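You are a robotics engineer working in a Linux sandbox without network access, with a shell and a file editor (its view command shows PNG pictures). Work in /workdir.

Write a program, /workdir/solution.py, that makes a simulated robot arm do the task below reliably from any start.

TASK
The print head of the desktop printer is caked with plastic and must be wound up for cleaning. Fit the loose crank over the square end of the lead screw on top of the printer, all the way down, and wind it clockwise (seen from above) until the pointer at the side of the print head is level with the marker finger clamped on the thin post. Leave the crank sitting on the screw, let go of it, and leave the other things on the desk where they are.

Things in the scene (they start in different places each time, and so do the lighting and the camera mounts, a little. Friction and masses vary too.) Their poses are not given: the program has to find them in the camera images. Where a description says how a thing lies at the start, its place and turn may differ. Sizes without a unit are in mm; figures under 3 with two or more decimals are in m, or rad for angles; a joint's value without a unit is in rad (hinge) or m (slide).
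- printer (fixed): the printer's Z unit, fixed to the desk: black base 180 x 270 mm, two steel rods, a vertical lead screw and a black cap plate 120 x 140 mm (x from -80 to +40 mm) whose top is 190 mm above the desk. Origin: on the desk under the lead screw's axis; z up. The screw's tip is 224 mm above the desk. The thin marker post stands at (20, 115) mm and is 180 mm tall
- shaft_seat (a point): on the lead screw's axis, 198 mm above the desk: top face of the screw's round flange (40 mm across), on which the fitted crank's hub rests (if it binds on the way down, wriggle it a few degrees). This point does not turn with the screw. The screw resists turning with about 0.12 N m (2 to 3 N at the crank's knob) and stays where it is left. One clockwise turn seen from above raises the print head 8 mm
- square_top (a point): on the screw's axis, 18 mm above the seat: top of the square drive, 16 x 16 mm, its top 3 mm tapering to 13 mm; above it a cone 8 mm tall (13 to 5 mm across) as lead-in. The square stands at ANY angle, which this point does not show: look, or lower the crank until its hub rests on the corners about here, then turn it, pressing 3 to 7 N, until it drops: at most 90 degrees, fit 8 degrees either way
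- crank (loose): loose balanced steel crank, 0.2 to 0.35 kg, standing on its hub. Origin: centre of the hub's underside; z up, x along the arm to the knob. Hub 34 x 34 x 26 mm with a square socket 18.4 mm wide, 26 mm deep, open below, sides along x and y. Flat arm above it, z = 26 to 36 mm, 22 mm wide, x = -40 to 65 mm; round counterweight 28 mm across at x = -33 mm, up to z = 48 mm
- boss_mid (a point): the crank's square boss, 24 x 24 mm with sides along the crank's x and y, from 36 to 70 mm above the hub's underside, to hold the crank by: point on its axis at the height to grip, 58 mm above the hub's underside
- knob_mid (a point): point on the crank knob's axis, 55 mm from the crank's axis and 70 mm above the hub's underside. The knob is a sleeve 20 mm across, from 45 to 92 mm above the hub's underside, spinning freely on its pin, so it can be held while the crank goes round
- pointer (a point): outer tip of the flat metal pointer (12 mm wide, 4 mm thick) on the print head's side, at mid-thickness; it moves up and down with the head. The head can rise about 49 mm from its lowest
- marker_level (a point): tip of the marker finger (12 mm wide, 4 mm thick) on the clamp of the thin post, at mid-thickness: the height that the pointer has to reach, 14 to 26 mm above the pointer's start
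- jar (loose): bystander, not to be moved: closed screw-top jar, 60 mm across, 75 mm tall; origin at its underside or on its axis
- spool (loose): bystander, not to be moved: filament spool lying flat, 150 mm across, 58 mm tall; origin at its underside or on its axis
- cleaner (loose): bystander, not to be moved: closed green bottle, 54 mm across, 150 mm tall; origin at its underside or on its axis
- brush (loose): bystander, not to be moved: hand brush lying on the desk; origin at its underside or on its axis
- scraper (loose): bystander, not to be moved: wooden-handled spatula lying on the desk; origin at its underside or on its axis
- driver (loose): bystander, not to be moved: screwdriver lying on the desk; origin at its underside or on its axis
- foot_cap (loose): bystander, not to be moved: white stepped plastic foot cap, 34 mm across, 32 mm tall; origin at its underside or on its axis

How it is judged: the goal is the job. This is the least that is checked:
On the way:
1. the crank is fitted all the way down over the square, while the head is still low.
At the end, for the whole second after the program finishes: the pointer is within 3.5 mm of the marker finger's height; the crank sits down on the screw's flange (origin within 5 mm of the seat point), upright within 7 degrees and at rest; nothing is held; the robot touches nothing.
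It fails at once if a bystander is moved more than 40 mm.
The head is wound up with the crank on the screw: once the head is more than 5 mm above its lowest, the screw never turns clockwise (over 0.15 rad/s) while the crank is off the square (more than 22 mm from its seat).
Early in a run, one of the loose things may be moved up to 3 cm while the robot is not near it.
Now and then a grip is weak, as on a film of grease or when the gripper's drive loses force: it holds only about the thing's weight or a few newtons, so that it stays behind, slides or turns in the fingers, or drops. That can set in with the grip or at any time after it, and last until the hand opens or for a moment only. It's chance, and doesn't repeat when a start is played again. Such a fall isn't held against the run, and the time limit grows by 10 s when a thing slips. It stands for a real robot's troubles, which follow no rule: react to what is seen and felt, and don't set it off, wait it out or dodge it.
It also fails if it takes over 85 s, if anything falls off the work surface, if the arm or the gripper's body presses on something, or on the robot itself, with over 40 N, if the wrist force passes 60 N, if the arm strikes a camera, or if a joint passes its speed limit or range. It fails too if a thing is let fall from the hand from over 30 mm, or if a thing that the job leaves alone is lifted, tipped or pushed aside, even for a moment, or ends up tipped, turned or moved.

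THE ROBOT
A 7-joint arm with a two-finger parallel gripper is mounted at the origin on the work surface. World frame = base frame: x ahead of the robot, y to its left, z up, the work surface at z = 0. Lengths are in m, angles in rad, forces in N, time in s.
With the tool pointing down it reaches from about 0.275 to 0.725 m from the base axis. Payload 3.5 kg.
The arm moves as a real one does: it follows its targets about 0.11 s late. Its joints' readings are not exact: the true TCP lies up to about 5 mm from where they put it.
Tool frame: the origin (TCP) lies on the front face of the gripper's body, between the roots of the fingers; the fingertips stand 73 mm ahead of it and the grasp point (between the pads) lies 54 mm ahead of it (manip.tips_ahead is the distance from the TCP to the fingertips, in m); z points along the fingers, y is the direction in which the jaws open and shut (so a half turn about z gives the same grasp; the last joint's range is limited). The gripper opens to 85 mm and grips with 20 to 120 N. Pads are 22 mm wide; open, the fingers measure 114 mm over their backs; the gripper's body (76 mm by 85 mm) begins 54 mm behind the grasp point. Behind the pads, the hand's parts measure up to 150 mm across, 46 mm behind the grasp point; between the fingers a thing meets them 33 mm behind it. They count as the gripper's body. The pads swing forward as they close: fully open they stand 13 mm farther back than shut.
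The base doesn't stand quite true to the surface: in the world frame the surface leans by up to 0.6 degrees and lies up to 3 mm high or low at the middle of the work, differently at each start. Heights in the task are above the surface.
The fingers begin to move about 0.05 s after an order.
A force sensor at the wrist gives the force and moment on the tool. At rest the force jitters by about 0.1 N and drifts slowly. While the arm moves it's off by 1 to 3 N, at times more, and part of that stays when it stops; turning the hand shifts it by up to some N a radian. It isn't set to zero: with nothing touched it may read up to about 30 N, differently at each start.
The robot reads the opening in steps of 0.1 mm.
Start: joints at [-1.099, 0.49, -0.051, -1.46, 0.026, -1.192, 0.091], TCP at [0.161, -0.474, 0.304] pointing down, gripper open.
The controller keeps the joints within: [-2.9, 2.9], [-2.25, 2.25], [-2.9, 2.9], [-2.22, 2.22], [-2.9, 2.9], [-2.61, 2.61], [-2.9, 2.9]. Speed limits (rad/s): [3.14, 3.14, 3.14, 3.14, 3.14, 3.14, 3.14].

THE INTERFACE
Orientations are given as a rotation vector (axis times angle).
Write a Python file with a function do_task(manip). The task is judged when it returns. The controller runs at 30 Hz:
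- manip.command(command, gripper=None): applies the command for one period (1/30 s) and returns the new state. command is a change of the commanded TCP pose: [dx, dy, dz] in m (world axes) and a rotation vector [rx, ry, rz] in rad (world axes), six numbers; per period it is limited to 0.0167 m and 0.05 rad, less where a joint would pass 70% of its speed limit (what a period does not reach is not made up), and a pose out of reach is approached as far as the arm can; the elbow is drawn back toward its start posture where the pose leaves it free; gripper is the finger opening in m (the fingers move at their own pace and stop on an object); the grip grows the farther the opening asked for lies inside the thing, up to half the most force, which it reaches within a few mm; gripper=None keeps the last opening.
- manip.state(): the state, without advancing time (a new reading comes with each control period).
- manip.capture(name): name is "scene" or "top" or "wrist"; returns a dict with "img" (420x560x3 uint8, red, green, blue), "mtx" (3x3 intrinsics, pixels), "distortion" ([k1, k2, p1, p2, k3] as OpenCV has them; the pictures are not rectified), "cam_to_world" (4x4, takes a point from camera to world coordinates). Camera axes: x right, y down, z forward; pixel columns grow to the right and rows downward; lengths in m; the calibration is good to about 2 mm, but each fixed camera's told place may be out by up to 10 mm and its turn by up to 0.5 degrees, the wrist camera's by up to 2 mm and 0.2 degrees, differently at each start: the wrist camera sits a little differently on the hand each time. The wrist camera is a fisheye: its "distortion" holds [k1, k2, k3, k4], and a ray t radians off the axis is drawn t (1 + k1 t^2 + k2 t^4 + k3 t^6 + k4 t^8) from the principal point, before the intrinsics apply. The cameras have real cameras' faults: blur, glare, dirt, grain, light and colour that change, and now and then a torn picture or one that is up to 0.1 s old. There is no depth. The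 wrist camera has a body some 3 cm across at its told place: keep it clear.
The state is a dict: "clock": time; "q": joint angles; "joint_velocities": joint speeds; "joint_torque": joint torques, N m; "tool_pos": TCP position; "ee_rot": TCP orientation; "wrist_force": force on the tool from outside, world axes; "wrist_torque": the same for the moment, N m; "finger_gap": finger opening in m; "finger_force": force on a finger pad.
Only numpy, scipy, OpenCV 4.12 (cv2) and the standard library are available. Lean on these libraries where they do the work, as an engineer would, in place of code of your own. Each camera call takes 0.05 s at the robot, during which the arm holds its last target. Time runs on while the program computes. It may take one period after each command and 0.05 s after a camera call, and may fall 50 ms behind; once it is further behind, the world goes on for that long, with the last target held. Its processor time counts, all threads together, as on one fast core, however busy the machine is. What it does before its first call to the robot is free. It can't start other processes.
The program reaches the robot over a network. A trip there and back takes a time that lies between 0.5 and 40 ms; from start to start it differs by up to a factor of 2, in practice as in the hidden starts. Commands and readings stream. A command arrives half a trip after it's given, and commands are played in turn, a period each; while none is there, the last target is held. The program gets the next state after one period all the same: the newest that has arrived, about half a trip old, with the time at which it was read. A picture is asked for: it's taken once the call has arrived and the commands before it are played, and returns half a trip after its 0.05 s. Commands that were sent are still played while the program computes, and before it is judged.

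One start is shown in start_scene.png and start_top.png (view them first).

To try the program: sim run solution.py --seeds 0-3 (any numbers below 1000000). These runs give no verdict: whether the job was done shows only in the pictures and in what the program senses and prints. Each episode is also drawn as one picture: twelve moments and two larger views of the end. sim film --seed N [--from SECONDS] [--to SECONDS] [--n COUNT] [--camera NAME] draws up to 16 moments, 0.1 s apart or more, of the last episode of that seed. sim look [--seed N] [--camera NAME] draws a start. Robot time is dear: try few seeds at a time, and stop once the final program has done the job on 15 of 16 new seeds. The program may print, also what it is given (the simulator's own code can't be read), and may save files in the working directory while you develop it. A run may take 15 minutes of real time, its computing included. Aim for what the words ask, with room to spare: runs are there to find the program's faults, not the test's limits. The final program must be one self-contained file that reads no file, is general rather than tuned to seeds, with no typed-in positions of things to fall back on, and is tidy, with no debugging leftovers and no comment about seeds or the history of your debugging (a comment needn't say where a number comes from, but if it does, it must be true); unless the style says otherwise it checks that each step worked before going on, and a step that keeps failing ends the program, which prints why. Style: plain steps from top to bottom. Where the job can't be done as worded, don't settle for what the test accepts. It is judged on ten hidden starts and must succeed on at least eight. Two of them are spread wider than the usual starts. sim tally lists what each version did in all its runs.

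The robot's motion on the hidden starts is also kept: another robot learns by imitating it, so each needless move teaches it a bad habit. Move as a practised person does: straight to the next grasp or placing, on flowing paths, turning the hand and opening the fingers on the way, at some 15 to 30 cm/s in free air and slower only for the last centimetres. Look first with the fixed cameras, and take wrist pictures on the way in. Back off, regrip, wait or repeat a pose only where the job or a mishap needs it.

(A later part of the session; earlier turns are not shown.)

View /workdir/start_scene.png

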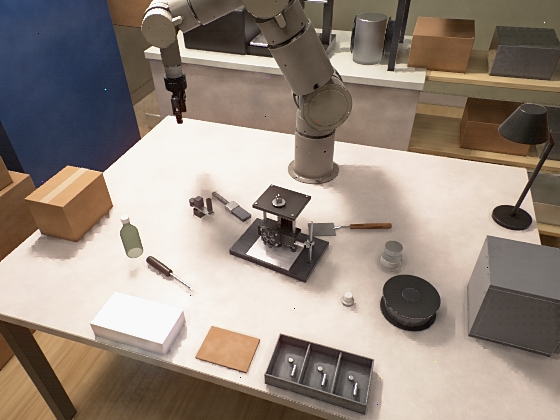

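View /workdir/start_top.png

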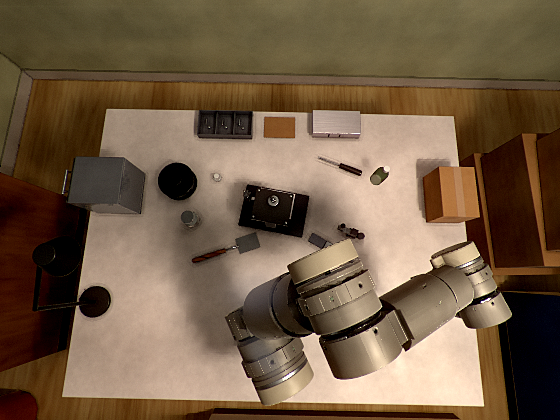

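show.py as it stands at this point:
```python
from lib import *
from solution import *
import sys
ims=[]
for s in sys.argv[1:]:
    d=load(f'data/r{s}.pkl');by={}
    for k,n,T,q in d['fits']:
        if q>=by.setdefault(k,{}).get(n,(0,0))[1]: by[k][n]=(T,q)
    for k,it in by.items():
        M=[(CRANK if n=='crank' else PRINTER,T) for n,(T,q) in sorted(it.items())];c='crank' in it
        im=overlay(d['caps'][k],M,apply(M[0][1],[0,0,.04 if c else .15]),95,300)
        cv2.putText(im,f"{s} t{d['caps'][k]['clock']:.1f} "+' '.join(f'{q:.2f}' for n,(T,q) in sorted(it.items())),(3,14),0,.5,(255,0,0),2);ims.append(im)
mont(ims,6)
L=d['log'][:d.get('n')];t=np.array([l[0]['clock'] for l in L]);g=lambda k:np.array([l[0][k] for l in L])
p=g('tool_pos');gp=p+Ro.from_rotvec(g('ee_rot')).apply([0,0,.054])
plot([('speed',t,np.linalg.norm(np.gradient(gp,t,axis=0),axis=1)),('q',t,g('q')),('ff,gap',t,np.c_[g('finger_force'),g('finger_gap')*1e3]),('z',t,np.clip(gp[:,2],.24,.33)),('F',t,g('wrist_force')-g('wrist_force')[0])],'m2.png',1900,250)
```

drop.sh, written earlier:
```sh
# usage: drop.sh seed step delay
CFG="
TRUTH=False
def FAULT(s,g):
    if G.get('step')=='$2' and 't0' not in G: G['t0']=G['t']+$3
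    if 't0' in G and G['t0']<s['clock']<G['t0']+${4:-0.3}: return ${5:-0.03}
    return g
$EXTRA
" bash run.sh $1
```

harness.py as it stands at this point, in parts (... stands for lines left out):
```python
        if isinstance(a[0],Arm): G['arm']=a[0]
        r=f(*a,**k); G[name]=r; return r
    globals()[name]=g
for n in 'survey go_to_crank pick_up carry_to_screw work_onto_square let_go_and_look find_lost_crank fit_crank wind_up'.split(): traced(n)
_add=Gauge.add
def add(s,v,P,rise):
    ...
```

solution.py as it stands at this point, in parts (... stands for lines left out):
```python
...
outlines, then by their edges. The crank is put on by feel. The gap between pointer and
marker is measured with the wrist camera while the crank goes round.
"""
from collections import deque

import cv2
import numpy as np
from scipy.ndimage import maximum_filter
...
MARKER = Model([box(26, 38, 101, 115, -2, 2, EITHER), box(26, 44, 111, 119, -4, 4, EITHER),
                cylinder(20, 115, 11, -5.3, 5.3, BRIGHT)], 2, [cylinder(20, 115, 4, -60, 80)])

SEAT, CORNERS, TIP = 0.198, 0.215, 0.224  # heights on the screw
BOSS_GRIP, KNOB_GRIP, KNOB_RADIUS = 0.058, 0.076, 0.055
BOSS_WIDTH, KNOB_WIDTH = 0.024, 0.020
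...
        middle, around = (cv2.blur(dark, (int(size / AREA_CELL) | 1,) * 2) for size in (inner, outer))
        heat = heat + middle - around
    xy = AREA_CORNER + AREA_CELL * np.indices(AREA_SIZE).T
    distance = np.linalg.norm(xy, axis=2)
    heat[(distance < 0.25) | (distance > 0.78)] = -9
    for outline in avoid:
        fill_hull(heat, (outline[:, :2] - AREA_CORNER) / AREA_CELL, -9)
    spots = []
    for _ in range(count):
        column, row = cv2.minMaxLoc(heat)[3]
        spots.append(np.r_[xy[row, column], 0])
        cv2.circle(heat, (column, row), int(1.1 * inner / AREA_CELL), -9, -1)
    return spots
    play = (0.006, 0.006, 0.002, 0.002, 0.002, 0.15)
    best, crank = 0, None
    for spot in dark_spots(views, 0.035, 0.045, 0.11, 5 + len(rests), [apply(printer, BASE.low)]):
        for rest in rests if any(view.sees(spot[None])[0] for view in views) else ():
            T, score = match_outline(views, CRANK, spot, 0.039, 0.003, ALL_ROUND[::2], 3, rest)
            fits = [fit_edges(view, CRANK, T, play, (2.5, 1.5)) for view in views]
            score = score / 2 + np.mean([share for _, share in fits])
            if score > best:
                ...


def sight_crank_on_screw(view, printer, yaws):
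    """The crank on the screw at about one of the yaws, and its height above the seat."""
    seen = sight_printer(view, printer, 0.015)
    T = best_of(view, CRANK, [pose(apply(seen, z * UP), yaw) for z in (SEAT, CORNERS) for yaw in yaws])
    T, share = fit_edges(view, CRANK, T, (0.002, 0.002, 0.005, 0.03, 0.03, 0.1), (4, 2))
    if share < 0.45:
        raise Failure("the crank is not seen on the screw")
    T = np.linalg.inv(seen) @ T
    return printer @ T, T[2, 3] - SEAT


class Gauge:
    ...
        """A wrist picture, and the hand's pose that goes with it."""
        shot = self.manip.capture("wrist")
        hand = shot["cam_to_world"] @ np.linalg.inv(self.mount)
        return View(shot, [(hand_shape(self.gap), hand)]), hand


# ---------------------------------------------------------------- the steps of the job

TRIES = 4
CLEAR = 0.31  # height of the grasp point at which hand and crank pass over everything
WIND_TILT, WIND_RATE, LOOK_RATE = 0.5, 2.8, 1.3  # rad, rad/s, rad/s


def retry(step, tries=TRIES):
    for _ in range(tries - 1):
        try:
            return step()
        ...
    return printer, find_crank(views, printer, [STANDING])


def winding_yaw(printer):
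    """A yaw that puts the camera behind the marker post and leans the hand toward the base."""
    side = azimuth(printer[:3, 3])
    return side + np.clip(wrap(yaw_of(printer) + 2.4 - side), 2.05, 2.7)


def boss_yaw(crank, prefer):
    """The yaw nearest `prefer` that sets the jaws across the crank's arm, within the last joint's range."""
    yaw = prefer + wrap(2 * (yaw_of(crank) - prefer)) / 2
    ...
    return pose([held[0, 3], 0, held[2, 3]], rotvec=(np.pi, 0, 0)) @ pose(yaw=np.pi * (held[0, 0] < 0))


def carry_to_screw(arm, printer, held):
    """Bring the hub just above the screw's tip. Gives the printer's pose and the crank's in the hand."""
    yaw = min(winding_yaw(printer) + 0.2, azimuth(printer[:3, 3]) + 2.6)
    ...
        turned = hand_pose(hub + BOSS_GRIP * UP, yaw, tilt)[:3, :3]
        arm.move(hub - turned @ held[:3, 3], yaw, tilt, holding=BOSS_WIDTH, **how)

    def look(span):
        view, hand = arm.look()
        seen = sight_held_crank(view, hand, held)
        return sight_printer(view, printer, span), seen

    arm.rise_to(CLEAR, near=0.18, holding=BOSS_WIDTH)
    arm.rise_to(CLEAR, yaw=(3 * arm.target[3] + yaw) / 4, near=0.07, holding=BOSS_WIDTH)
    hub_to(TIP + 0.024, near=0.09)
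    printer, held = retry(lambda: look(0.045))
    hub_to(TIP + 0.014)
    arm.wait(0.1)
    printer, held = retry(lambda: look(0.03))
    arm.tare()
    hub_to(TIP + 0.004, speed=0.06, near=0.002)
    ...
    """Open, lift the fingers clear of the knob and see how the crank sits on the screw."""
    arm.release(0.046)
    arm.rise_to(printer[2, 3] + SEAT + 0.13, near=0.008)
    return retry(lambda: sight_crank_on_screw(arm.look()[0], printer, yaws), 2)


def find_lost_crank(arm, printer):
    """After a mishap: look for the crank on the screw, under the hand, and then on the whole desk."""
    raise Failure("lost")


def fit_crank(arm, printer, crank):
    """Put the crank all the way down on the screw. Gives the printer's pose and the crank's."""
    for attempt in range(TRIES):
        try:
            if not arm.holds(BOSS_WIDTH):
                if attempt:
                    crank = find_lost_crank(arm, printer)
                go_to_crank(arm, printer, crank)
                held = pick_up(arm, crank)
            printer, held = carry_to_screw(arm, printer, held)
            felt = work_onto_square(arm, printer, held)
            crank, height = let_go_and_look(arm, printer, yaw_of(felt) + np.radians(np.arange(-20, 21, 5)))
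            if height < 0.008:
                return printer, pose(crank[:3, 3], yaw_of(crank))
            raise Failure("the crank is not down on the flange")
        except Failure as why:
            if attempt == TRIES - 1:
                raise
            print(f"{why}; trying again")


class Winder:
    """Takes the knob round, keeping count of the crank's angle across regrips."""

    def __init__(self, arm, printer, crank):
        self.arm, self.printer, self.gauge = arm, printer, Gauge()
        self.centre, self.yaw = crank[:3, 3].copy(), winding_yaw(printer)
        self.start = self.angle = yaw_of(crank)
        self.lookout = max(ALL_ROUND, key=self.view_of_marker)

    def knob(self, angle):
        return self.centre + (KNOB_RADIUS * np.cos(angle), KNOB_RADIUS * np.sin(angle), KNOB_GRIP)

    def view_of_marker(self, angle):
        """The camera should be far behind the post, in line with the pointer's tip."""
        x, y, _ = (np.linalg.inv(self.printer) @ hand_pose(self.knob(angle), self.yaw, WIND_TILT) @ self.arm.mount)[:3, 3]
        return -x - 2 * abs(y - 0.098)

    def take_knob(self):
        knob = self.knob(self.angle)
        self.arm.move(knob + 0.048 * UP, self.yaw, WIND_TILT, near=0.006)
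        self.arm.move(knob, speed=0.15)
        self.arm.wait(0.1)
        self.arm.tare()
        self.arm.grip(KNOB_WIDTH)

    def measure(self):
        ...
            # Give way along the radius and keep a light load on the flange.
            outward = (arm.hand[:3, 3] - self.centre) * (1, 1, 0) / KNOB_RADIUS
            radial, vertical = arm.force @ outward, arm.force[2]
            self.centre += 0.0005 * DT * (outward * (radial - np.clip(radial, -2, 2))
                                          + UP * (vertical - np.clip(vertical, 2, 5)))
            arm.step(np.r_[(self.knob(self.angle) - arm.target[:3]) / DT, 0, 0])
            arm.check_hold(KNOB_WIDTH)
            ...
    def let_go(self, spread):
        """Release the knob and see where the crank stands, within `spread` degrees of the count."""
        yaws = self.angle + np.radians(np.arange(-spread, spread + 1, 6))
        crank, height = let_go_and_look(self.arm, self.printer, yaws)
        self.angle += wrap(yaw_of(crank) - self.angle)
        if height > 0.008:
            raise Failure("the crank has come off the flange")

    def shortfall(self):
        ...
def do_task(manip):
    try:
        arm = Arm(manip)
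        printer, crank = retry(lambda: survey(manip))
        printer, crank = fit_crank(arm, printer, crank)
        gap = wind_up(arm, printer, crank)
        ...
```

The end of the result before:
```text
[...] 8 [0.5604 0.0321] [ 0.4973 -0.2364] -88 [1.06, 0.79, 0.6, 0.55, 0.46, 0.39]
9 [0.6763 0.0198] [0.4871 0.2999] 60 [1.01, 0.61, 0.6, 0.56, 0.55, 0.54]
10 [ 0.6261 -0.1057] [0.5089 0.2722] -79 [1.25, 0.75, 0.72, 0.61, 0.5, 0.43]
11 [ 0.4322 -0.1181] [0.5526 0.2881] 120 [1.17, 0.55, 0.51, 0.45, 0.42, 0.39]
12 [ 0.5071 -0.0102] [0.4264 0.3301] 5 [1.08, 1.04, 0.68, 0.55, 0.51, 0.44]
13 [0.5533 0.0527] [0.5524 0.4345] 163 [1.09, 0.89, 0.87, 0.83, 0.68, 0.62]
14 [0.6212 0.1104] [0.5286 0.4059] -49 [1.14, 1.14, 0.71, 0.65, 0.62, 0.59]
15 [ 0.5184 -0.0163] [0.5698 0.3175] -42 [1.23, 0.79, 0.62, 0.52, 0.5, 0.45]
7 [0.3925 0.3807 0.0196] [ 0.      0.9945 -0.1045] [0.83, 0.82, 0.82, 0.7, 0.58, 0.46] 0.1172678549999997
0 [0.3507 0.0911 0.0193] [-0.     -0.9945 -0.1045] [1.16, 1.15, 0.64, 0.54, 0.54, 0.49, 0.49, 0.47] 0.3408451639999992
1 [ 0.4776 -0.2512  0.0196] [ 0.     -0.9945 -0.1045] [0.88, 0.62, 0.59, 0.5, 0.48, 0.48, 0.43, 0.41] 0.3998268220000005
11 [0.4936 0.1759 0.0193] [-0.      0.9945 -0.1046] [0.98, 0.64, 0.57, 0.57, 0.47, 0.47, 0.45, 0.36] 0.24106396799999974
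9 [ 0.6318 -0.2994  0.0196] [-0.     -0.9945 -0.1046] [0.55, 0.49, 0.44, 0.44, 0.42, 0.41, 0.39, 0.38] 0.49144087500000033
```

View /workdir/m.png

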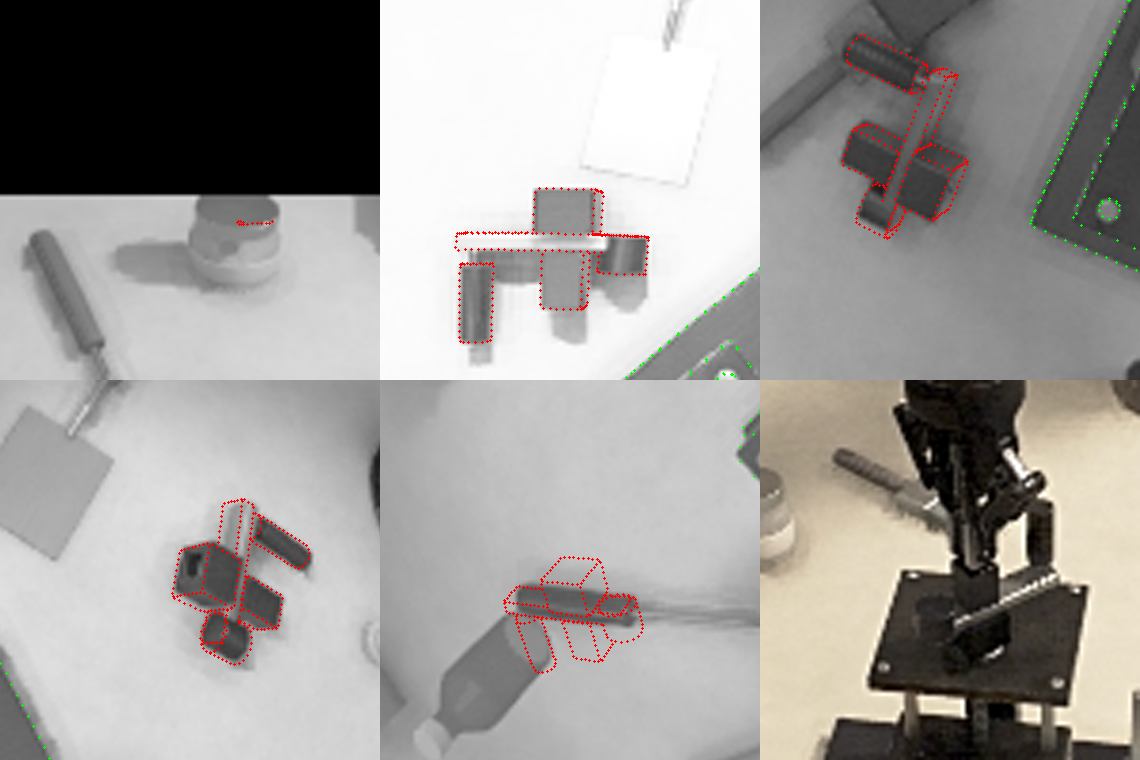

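```bash
cd /workdir; cat > e2.py <<'E'
exec(open('ed.py').read())
sub('''        for rest in rests if any(view.sees(spot[None])[0] for view in views) else ():
            T, score = match_outline(views, CRANK, spot, 0.039, 0.003, ALL_ROUND[::2], 3, rest)
''','''        for rest in rests:
            T, score = match_outline(views, CRANK, spot, 0.039, 0.003, ALL_ROUND[::2], 3, rest)
            if min(view.sees(apply(T, CRANK.points)).mean() for view in views) < 0.8:
                continue
''')
sub('''    distance = np.linalg.norm(xy, axis=2)
    heat[(distance < 0.25) | (distance > 0.78)] = -9
''','''    distance = np.linalg.norm(xy, axis=2)
    heat[(distance < 0.25) | (distance > 0.78)] = -9
    for view in views:
        if view.blockers:
            coarse = xy[2::4, 2::4]
            seen = view.sees(np.c_[coarse.reshape(-1, 2), np.full(coarse.size // 2, z)]).reshape(coarse.shape[:2])
            heat[cv2.resize(cv2.erode(np.uint8(seen), None), AREA_SIZE) == 0] = -9
''')
sub('''        return View(shot, [(hand_shape(self.gap), hand)]), hand
''','''        return View(shot, [(hand_shape(self.gap), hand)]), hand

    def sight(self, find):
        """Run find(view, hand) on a wrist picture; if that fails, on new ones taken standing still."""
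        for _ in range(2):
            try:
                return find(*self.look())
            except Failure as why:
                print(f"{why}; looking again")
                self.wait(0.25)
        return find(*self.look())
''')
sub("SEAT, CORNERS, TIP = 0.198, 0.215, 0.224  # heights on the screw","CAP_TOP, SEAT, CORNERS, TIP = 0.19, 0.198, 0.215, 0.224  # heights on the printer")
between("def retry(","def winding_yaw",'''def survey(manip, rests):
    """Find the printer and, if it shows, the crank with the fixed cameras."""
    printer = None
    for _ in range(3):
        views = [View(manip.capture(name)) for name in ("top", "scene")]
        try:
            printer = find_printer(views)
            return printer, find_crank(views, printer, rests)
        except Failure as why:
            print(f"{why} by the fixed cameras")
    if printer is None:
        raise Failure("there is no printer to be seen")
    return printer, None


''')
between("def boss_yaw","def carry_to_screw",'''def in_line(heading, prefer, place):
    """The yaw along or against `heading` that is nearest `prefer` and within the last joint's range."""
    yaw = prefer + wrap(2 * (heading - prefer)) / 2
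    turn = yaw - azimuth(place)
    return yaw - np.pi * np.sign(turn) * (abs(turn) > 2.75)


def go_above(arm, printer, place, yaw):
    """Bring the upright hand above a place on the desk, over the printer if that is in the way."""
    way = np.linspace(arm.target[:2], place[:2], 21)
    if np.linalg.norm(way[-1] - way[0]) > 0.08 and np.linalg.norm(way - printer[:2, 3], axis=1).min() < 0.22:
        middle = way[10] * max(1, 0.38 / np.linalg.norm(way[10]))
        arm.move([*middle, 0.29], (arm.target[3] + yaw) / 2, 0, near=0.15)
        arm.move([*place[:2], 0.27], yaw, 0, near=0.09)
    arm.move([*place[:2], 0.19], yaw, 0, near=0.04)


def grip_boss(arm, crank):
    """Come down on the boss of the standing crank and grip it. Gives the crank's pose in the hand."""
    arm.move(apply(crank, BOSS_GRIP * UP), in_line(yaw_of(crank), arm.target[3], crank[:3, 3]), speed=0.15)
    arm.grip(BOSS_WIDTH)
    held = np.linalg.inv(arm.hand) @ crank
    return pose([held[0, 3], 0, held[2, 3]], rotvec=(np.pi, 0, 0)) @ pose(yaw=np.pi * (held[0, 0] < 0))


def pick_from_desk(arm, printer, crank):
    """Go to the standing crank, sighting it twice on the way in, and grip it."""
    arm.opening = 0.056
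    place = crank[:3, 3]
    go_above(arm, printer, place, in_line(yaw_of(crank), azimuth(place) + 1.0, place))
    crank = arm.sight(lambda view, _: sight_crank(view, crank, 0.065, 40))
    arm.move([*crank[:2, 3], 0.122], in_line(yaw_of(crank), arm.target[3], place), near=0.002)
    return grip_boss(arm, arm.sight(lambda view, _: sight_crank(view, crank, 0.025, 0)))


def pick_from_printer(arm, crank):
    """Grip the crank where it stands on the cap plate or on the square's corners."""
    arm.opening = 0.056
    place = crank[:3, 3]
    arm.move(place + 0.13 * UP, in_line(yaw_of(crank), azimuth(place) + 1.2, place), 0)
    arm.wait(0.1)
    seen, share = fit_edges(arm.look()[0], CRANK, crank, (0.005, 0.005, 0.002, 0.02, 0.02, 0.1), (8, 4, 2))
    return grip_boss(arm, seen if share > 0.45 else crank)


def stand_up(arm, printer, crank):
    """Take the fallen crank by its boss, swing the hand level and stand the crank on the cap plate."""
    def boss(height):
        return np.r_[apply(crank, 0.063 * UP)[:2], crank[2, 3] - LYING[0][2, 3] + height]

    def along_boss(prefer):
        return in_line(azimuth(crank[:3, 2]), prefer, crank[:3, 3])

    arm.opening = 0.038
    side = azimuth(crank[:3, 3])
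    camera_away = side + wrap(azimuth(crank[:3, 3] - printer[:3, 3]) - side)
    go_above(arm, printer, boss(0), along_boss(camera_away))
    crank = arm.sight(lambda view, _: sight_crank(view, crank, 0.04, 20))
    arm.move(boss(0.09), along_boss(arm.target[3]))
    crank = arm.sight(lambda view, _: sight_crank(view, crank, 0.02, 0))
    arm.move(boss(0.05), along_boss(arm.target[3]), speed=0.15, near=0.003)
    arm.move(boss(0.026), speed=0.06)
    arm.grip(BOSS_WIDTH)
    held = np.linalg.inv(arm.hand) @ crank

    # The wrist goes to the printer's right, away from the post and a little toward the base.
    spot = apply(printer, (-0.05, -0.028, CAP_TOP))
    tilt = -np.pi / 2 * np.sign(held[0, 2])
    yaw = min(yaw_of(printer) - 2.0, azimuth(spot) - 1.85) + np.pi * (tilt < 0)
    over = spot - hand_pose(spot, yaw, tilt)[:3, :3] @ held[:3, 3]
    arm.rise_to(CLEAR, near=0.05, holding=BOSS_WIDTH)
    arm.move([*over[:2], CLEAR + 0.01], yaw, tilt, near=0.01, holding=BOSS_WIDTH)
    arm.move(over + 0.012 * UP, speed=0.1, holding=BOSS_WIDTH)
    arm.wait(0.2)
    arm.tare()
    while arm.force[2] < 4 and arm.target[2] > over[2] - 0.012:
        arm.step([0, 0, -0.012, 0, 0])
    crank = arm.hand @ held
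    arm.release(0.04)
    arm.rise_to(CLEAR + 0.015, speed=0.15, near=0.005)
    return pose([*crank[:2, 3], spot[2]], yaw_of(crank))


''')
sub('''    def look(span):
        view, hand = arm.look()
        seen = sight_held_crank(view, hand, held)
        return sight_printer(view, printer, span), seen

    arm.rise_to(CLEAR, near=0.18, holding=BOSS_WIDTH)
    arm.rise_to(CLEAR, yaw=(3 * arm.target[3] + yaw) / 4, near=0.07, holding=BOSS_WIDTH)
''','''    def both(view, hand):
        seen = sight_held_crank(view, hand, held)
        return sight_printer(view, printer, 0.045), seen

    climb = CLEAR - arm.target[2]
    arm.rise_to(CLEAR, near=max(climb - 0.06, 0.01), holding=BOSS_WIDTH)
    if climb > 0.1:
        arm.rise_to(CLEAR, yaw=(3 * arm.target[3] + yaw) / 4, near=0.07, holding=BOSS_WIDTH)
''')
sub("retry(lambda: look(0.045))","arm.sight(both)");sub("retry(lambda: look(0.03))","arm.sight(both)")
sub("retry(lambda: sight_crank_on_screw(arm.look()[0], printer, yaws), 2)","arm.sight(lambda view, _: sight_crank_on_screw(view, printer, yaws))")
sub("    return printer @ T, T[2, 3] - SEAT\n","    return printer @ T\n")
sub('''"""The crank on the screw at about one of the yaws, and its height above the seat."""''','''"""The crank on the screw, seated or on the square's corners, at about one of the yaws."""''')
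sub('''    T = np.linalg.inv(seen) @ T
    return printer @ T
''','''    return printer @ np.linalg.inv(seen) @ T


def is_seated(crank, printer):
    x, y, z = apply(np.linalg.inv(printer), crank[:3, 3])
    return np.hypot(x, y) < 0.008 and abs(z - SEAT) < 0.008
''')
between("def find_lost_crank","class Winder",'''def find_lost_crank(arm, printer):
    """Look for the crank from where the hand is, then from either side of the printer."""
    arm.release(0.046)
    beside = np.linalg.norm(arm.target[:2] - printer[:2, 3]) < 0.2
    arm.rise_to(CLEAR + 0.03 if beside or arm.target[2] > 0.19 else 0.22, near=0.004)
    for swing in (0, -0.8, 0.8):
        if swing:
            side = azimuth(printer[:3, 3]) + swing
            arm.rise_to(CLEAR + 0.03, near=0.03)
            arm.move([0.42 * np.cos(side), 0.42 * np.sin(side), CLEAR + 0.03], side, 0)
        arm.wait(0.4)
        view = arm.look()[0]
        with suppress(Failure):
            if beside and not swing:
                printer = sight_printer(view, printer, 0.045)
                return printer, sight_crank_on_screw(view, printer, np.radians(np.arange(0, 360, 6)))
        with suppress(Failure):
            return printer, find_crank([view], printer, [STANDING, *LYING])
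        if swing and (crank := survey(arm.manip, [STANDING, *LYING])[1]) is not None:
            return printer, crank
    raise Failure("the crank is nowhere to be seen")


def fit_crank(arm, printer, crank):
    """Put the crank all the way down on the screw. Gives the printer's pose and the crank's."""
    held = None
    for _ in range(TRIES):
        try:
            if held is None or not arm.holds(BOSS_WIDTH):
                held = None
                if crank is None:
                    printer, crank = find_lost_crank(arm, printer)
                if is_seated(crank, printer):
                    return printer, crank
                if rest_of(crank) is not STANDING:
                    crank = stand_up(arm, printer, crank)
                held = pick_from_printer(arm, crank) if crank[2, 3] > 0.1 else pick_from_desk(arm, printer, crank)
            printer, held = carry_to_screw(arm, printer, held)
            felt = work_onto_square(arm, printer, held)
            crank = let_go_and_look(arm, printer, yaw_of(felt) + np.radians(np.arange(-20, 21, 5)))
            if is_seated(crank, printer):
                return printer, crank
            print("the crank is not down on the flange")
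        except Failure as why:
            print(why)
            crank = None
    raise Failure("fitting the crank keeps failing")


''')
sub("crank, height = let_go_and_look(self.arm","crank = let_go_and_look(self.arm")
sub("        if height > 0.008:\n","        if not is_seated(crank, self.printer):\n")
sub("retry(lambda: survey(manip))","survey(manip, [STANDING])")
sub("from collections import deque\n","from collections import deque\nfrom contextlib import suppress\n")
sub('''self.centre += 0.0005 * DT * (outward * (radial - np.clip(radial, -2, 2))
                                          + UP * (vertical - np.clip(vertical, 2, 5)))''','''self.centre += DT * (0.0009 * (radial - np.clip(radial, -1.5, 1.5)) * outward
                                 + 0.0005 * (vertical - np.clip(vertical, 2, 5)) * UP)''')
sub("TRIES = 4","TRIES = 5")
save()
E
python3 e2.py; sed -i 's/survey go_to_crank pick_up/survey pick_from_desk pick_from_printer stand_up/' harness.py
sed -i "s/^def FAULT(s,g):/&\n    if g is not None and g>.03: return g/" drop.sh
bash drop.sh 0 carry_to_screw 1.4;  bash drop.sh 11 carry_to_screw 2.5; python3 show.py 0 11; cp pics/$(ls -t pics | head -1) m3.png
```

```text
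seed 0: ran (54.33 s, 2.67 s of it while the program computed)
  peaks : {'wrist_N': 23.09, 'joint_speed': 0.51}
    the crank slipped out of the fingers
    the fingers closed to 10 mm, not 24 mm
    the crank does not go down over the square
    the crank does not go down over the square
    the crank does not go down over the square
    stopped: fitting the crank keeps failing
    survey@0.0 fit_crank@0.0 pick_from@0.0 carry_to_@5.2 find_lost@7.1 pick_from@8.1 find_lost@10.1 survey@14.8 stand_up@14.8 pick_from@26.0 carry_to_@29.2 work_onto@30.6 carry_to_@37.4 work_onto@38.5 carry_to_@45.2 work_onto@46.3 end@53.0
    shares c0.68 c0.75 c0.21 p0.81 p0.90 c0.66 c0.25 p0.88 c0.40 c0.51 c0.78 c0.69 c0.34 c0.40 p0.77 c0.32 p0.81 c0.31 p0.84 c0.30 p0.80 c0.28 p0.76 c0.25 p0.80 gaps None
seed 0 drawn, picture: /workdir/pics/film_32_0.png
seed 11: ran (47.45 s, 2.15 s of it while the program computed)
  peaks : {'wrist_N': 16.01, 'joint_speed': 0.66}
    the crank slipped out of the fingers
    the wrist camera does not see the crank where expected; looking again
    the wrist camera does not see the crank where expected; looking again
    the wrist camera does not see the crank where expected
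    done: the head is wound up by 15.3 mm
    survey@0.0 fit_crank@0.0 pick_from@0.0 carry_to_@5.5 find_lost@8.7 stand_up@9.7 find_lost@13.6 stand_up@19.1 pick_from@30.7 carry_to_@33.9 work_onto@35.4 let_go_an@37.4 wind_up@38.0 let_go_an@45.4 end@46.0
    shares c0.62 c0.63 c0.59 p0.69 c0.19 p0.71 p0.82 c0.74 c0.59 c0.31 c0.34 c0.34 c0.43 c0.64 c0.77 c0.71 c0.59 c0.57 p0.85 c0.72 p0.80 p0.71 c0.61 p0.81 p0.79 p0.77 p0.63 c0.52 gaps [15.0, 15.0, 15.3]
    printer [ 0.4497 -0.1092 -0.004 ] -0.39 felt [  0.0787  -0.9403 200.2657] held [ 0.9999  0.0035  0.0138 -0.0015  0.001   0.0565]
seed 11 drawn, picture: /workdir/pics/film_33_11.png
```

View /workdir/m.png

View /workdir/pics/film_32_0.png

View /workdir/m2.png

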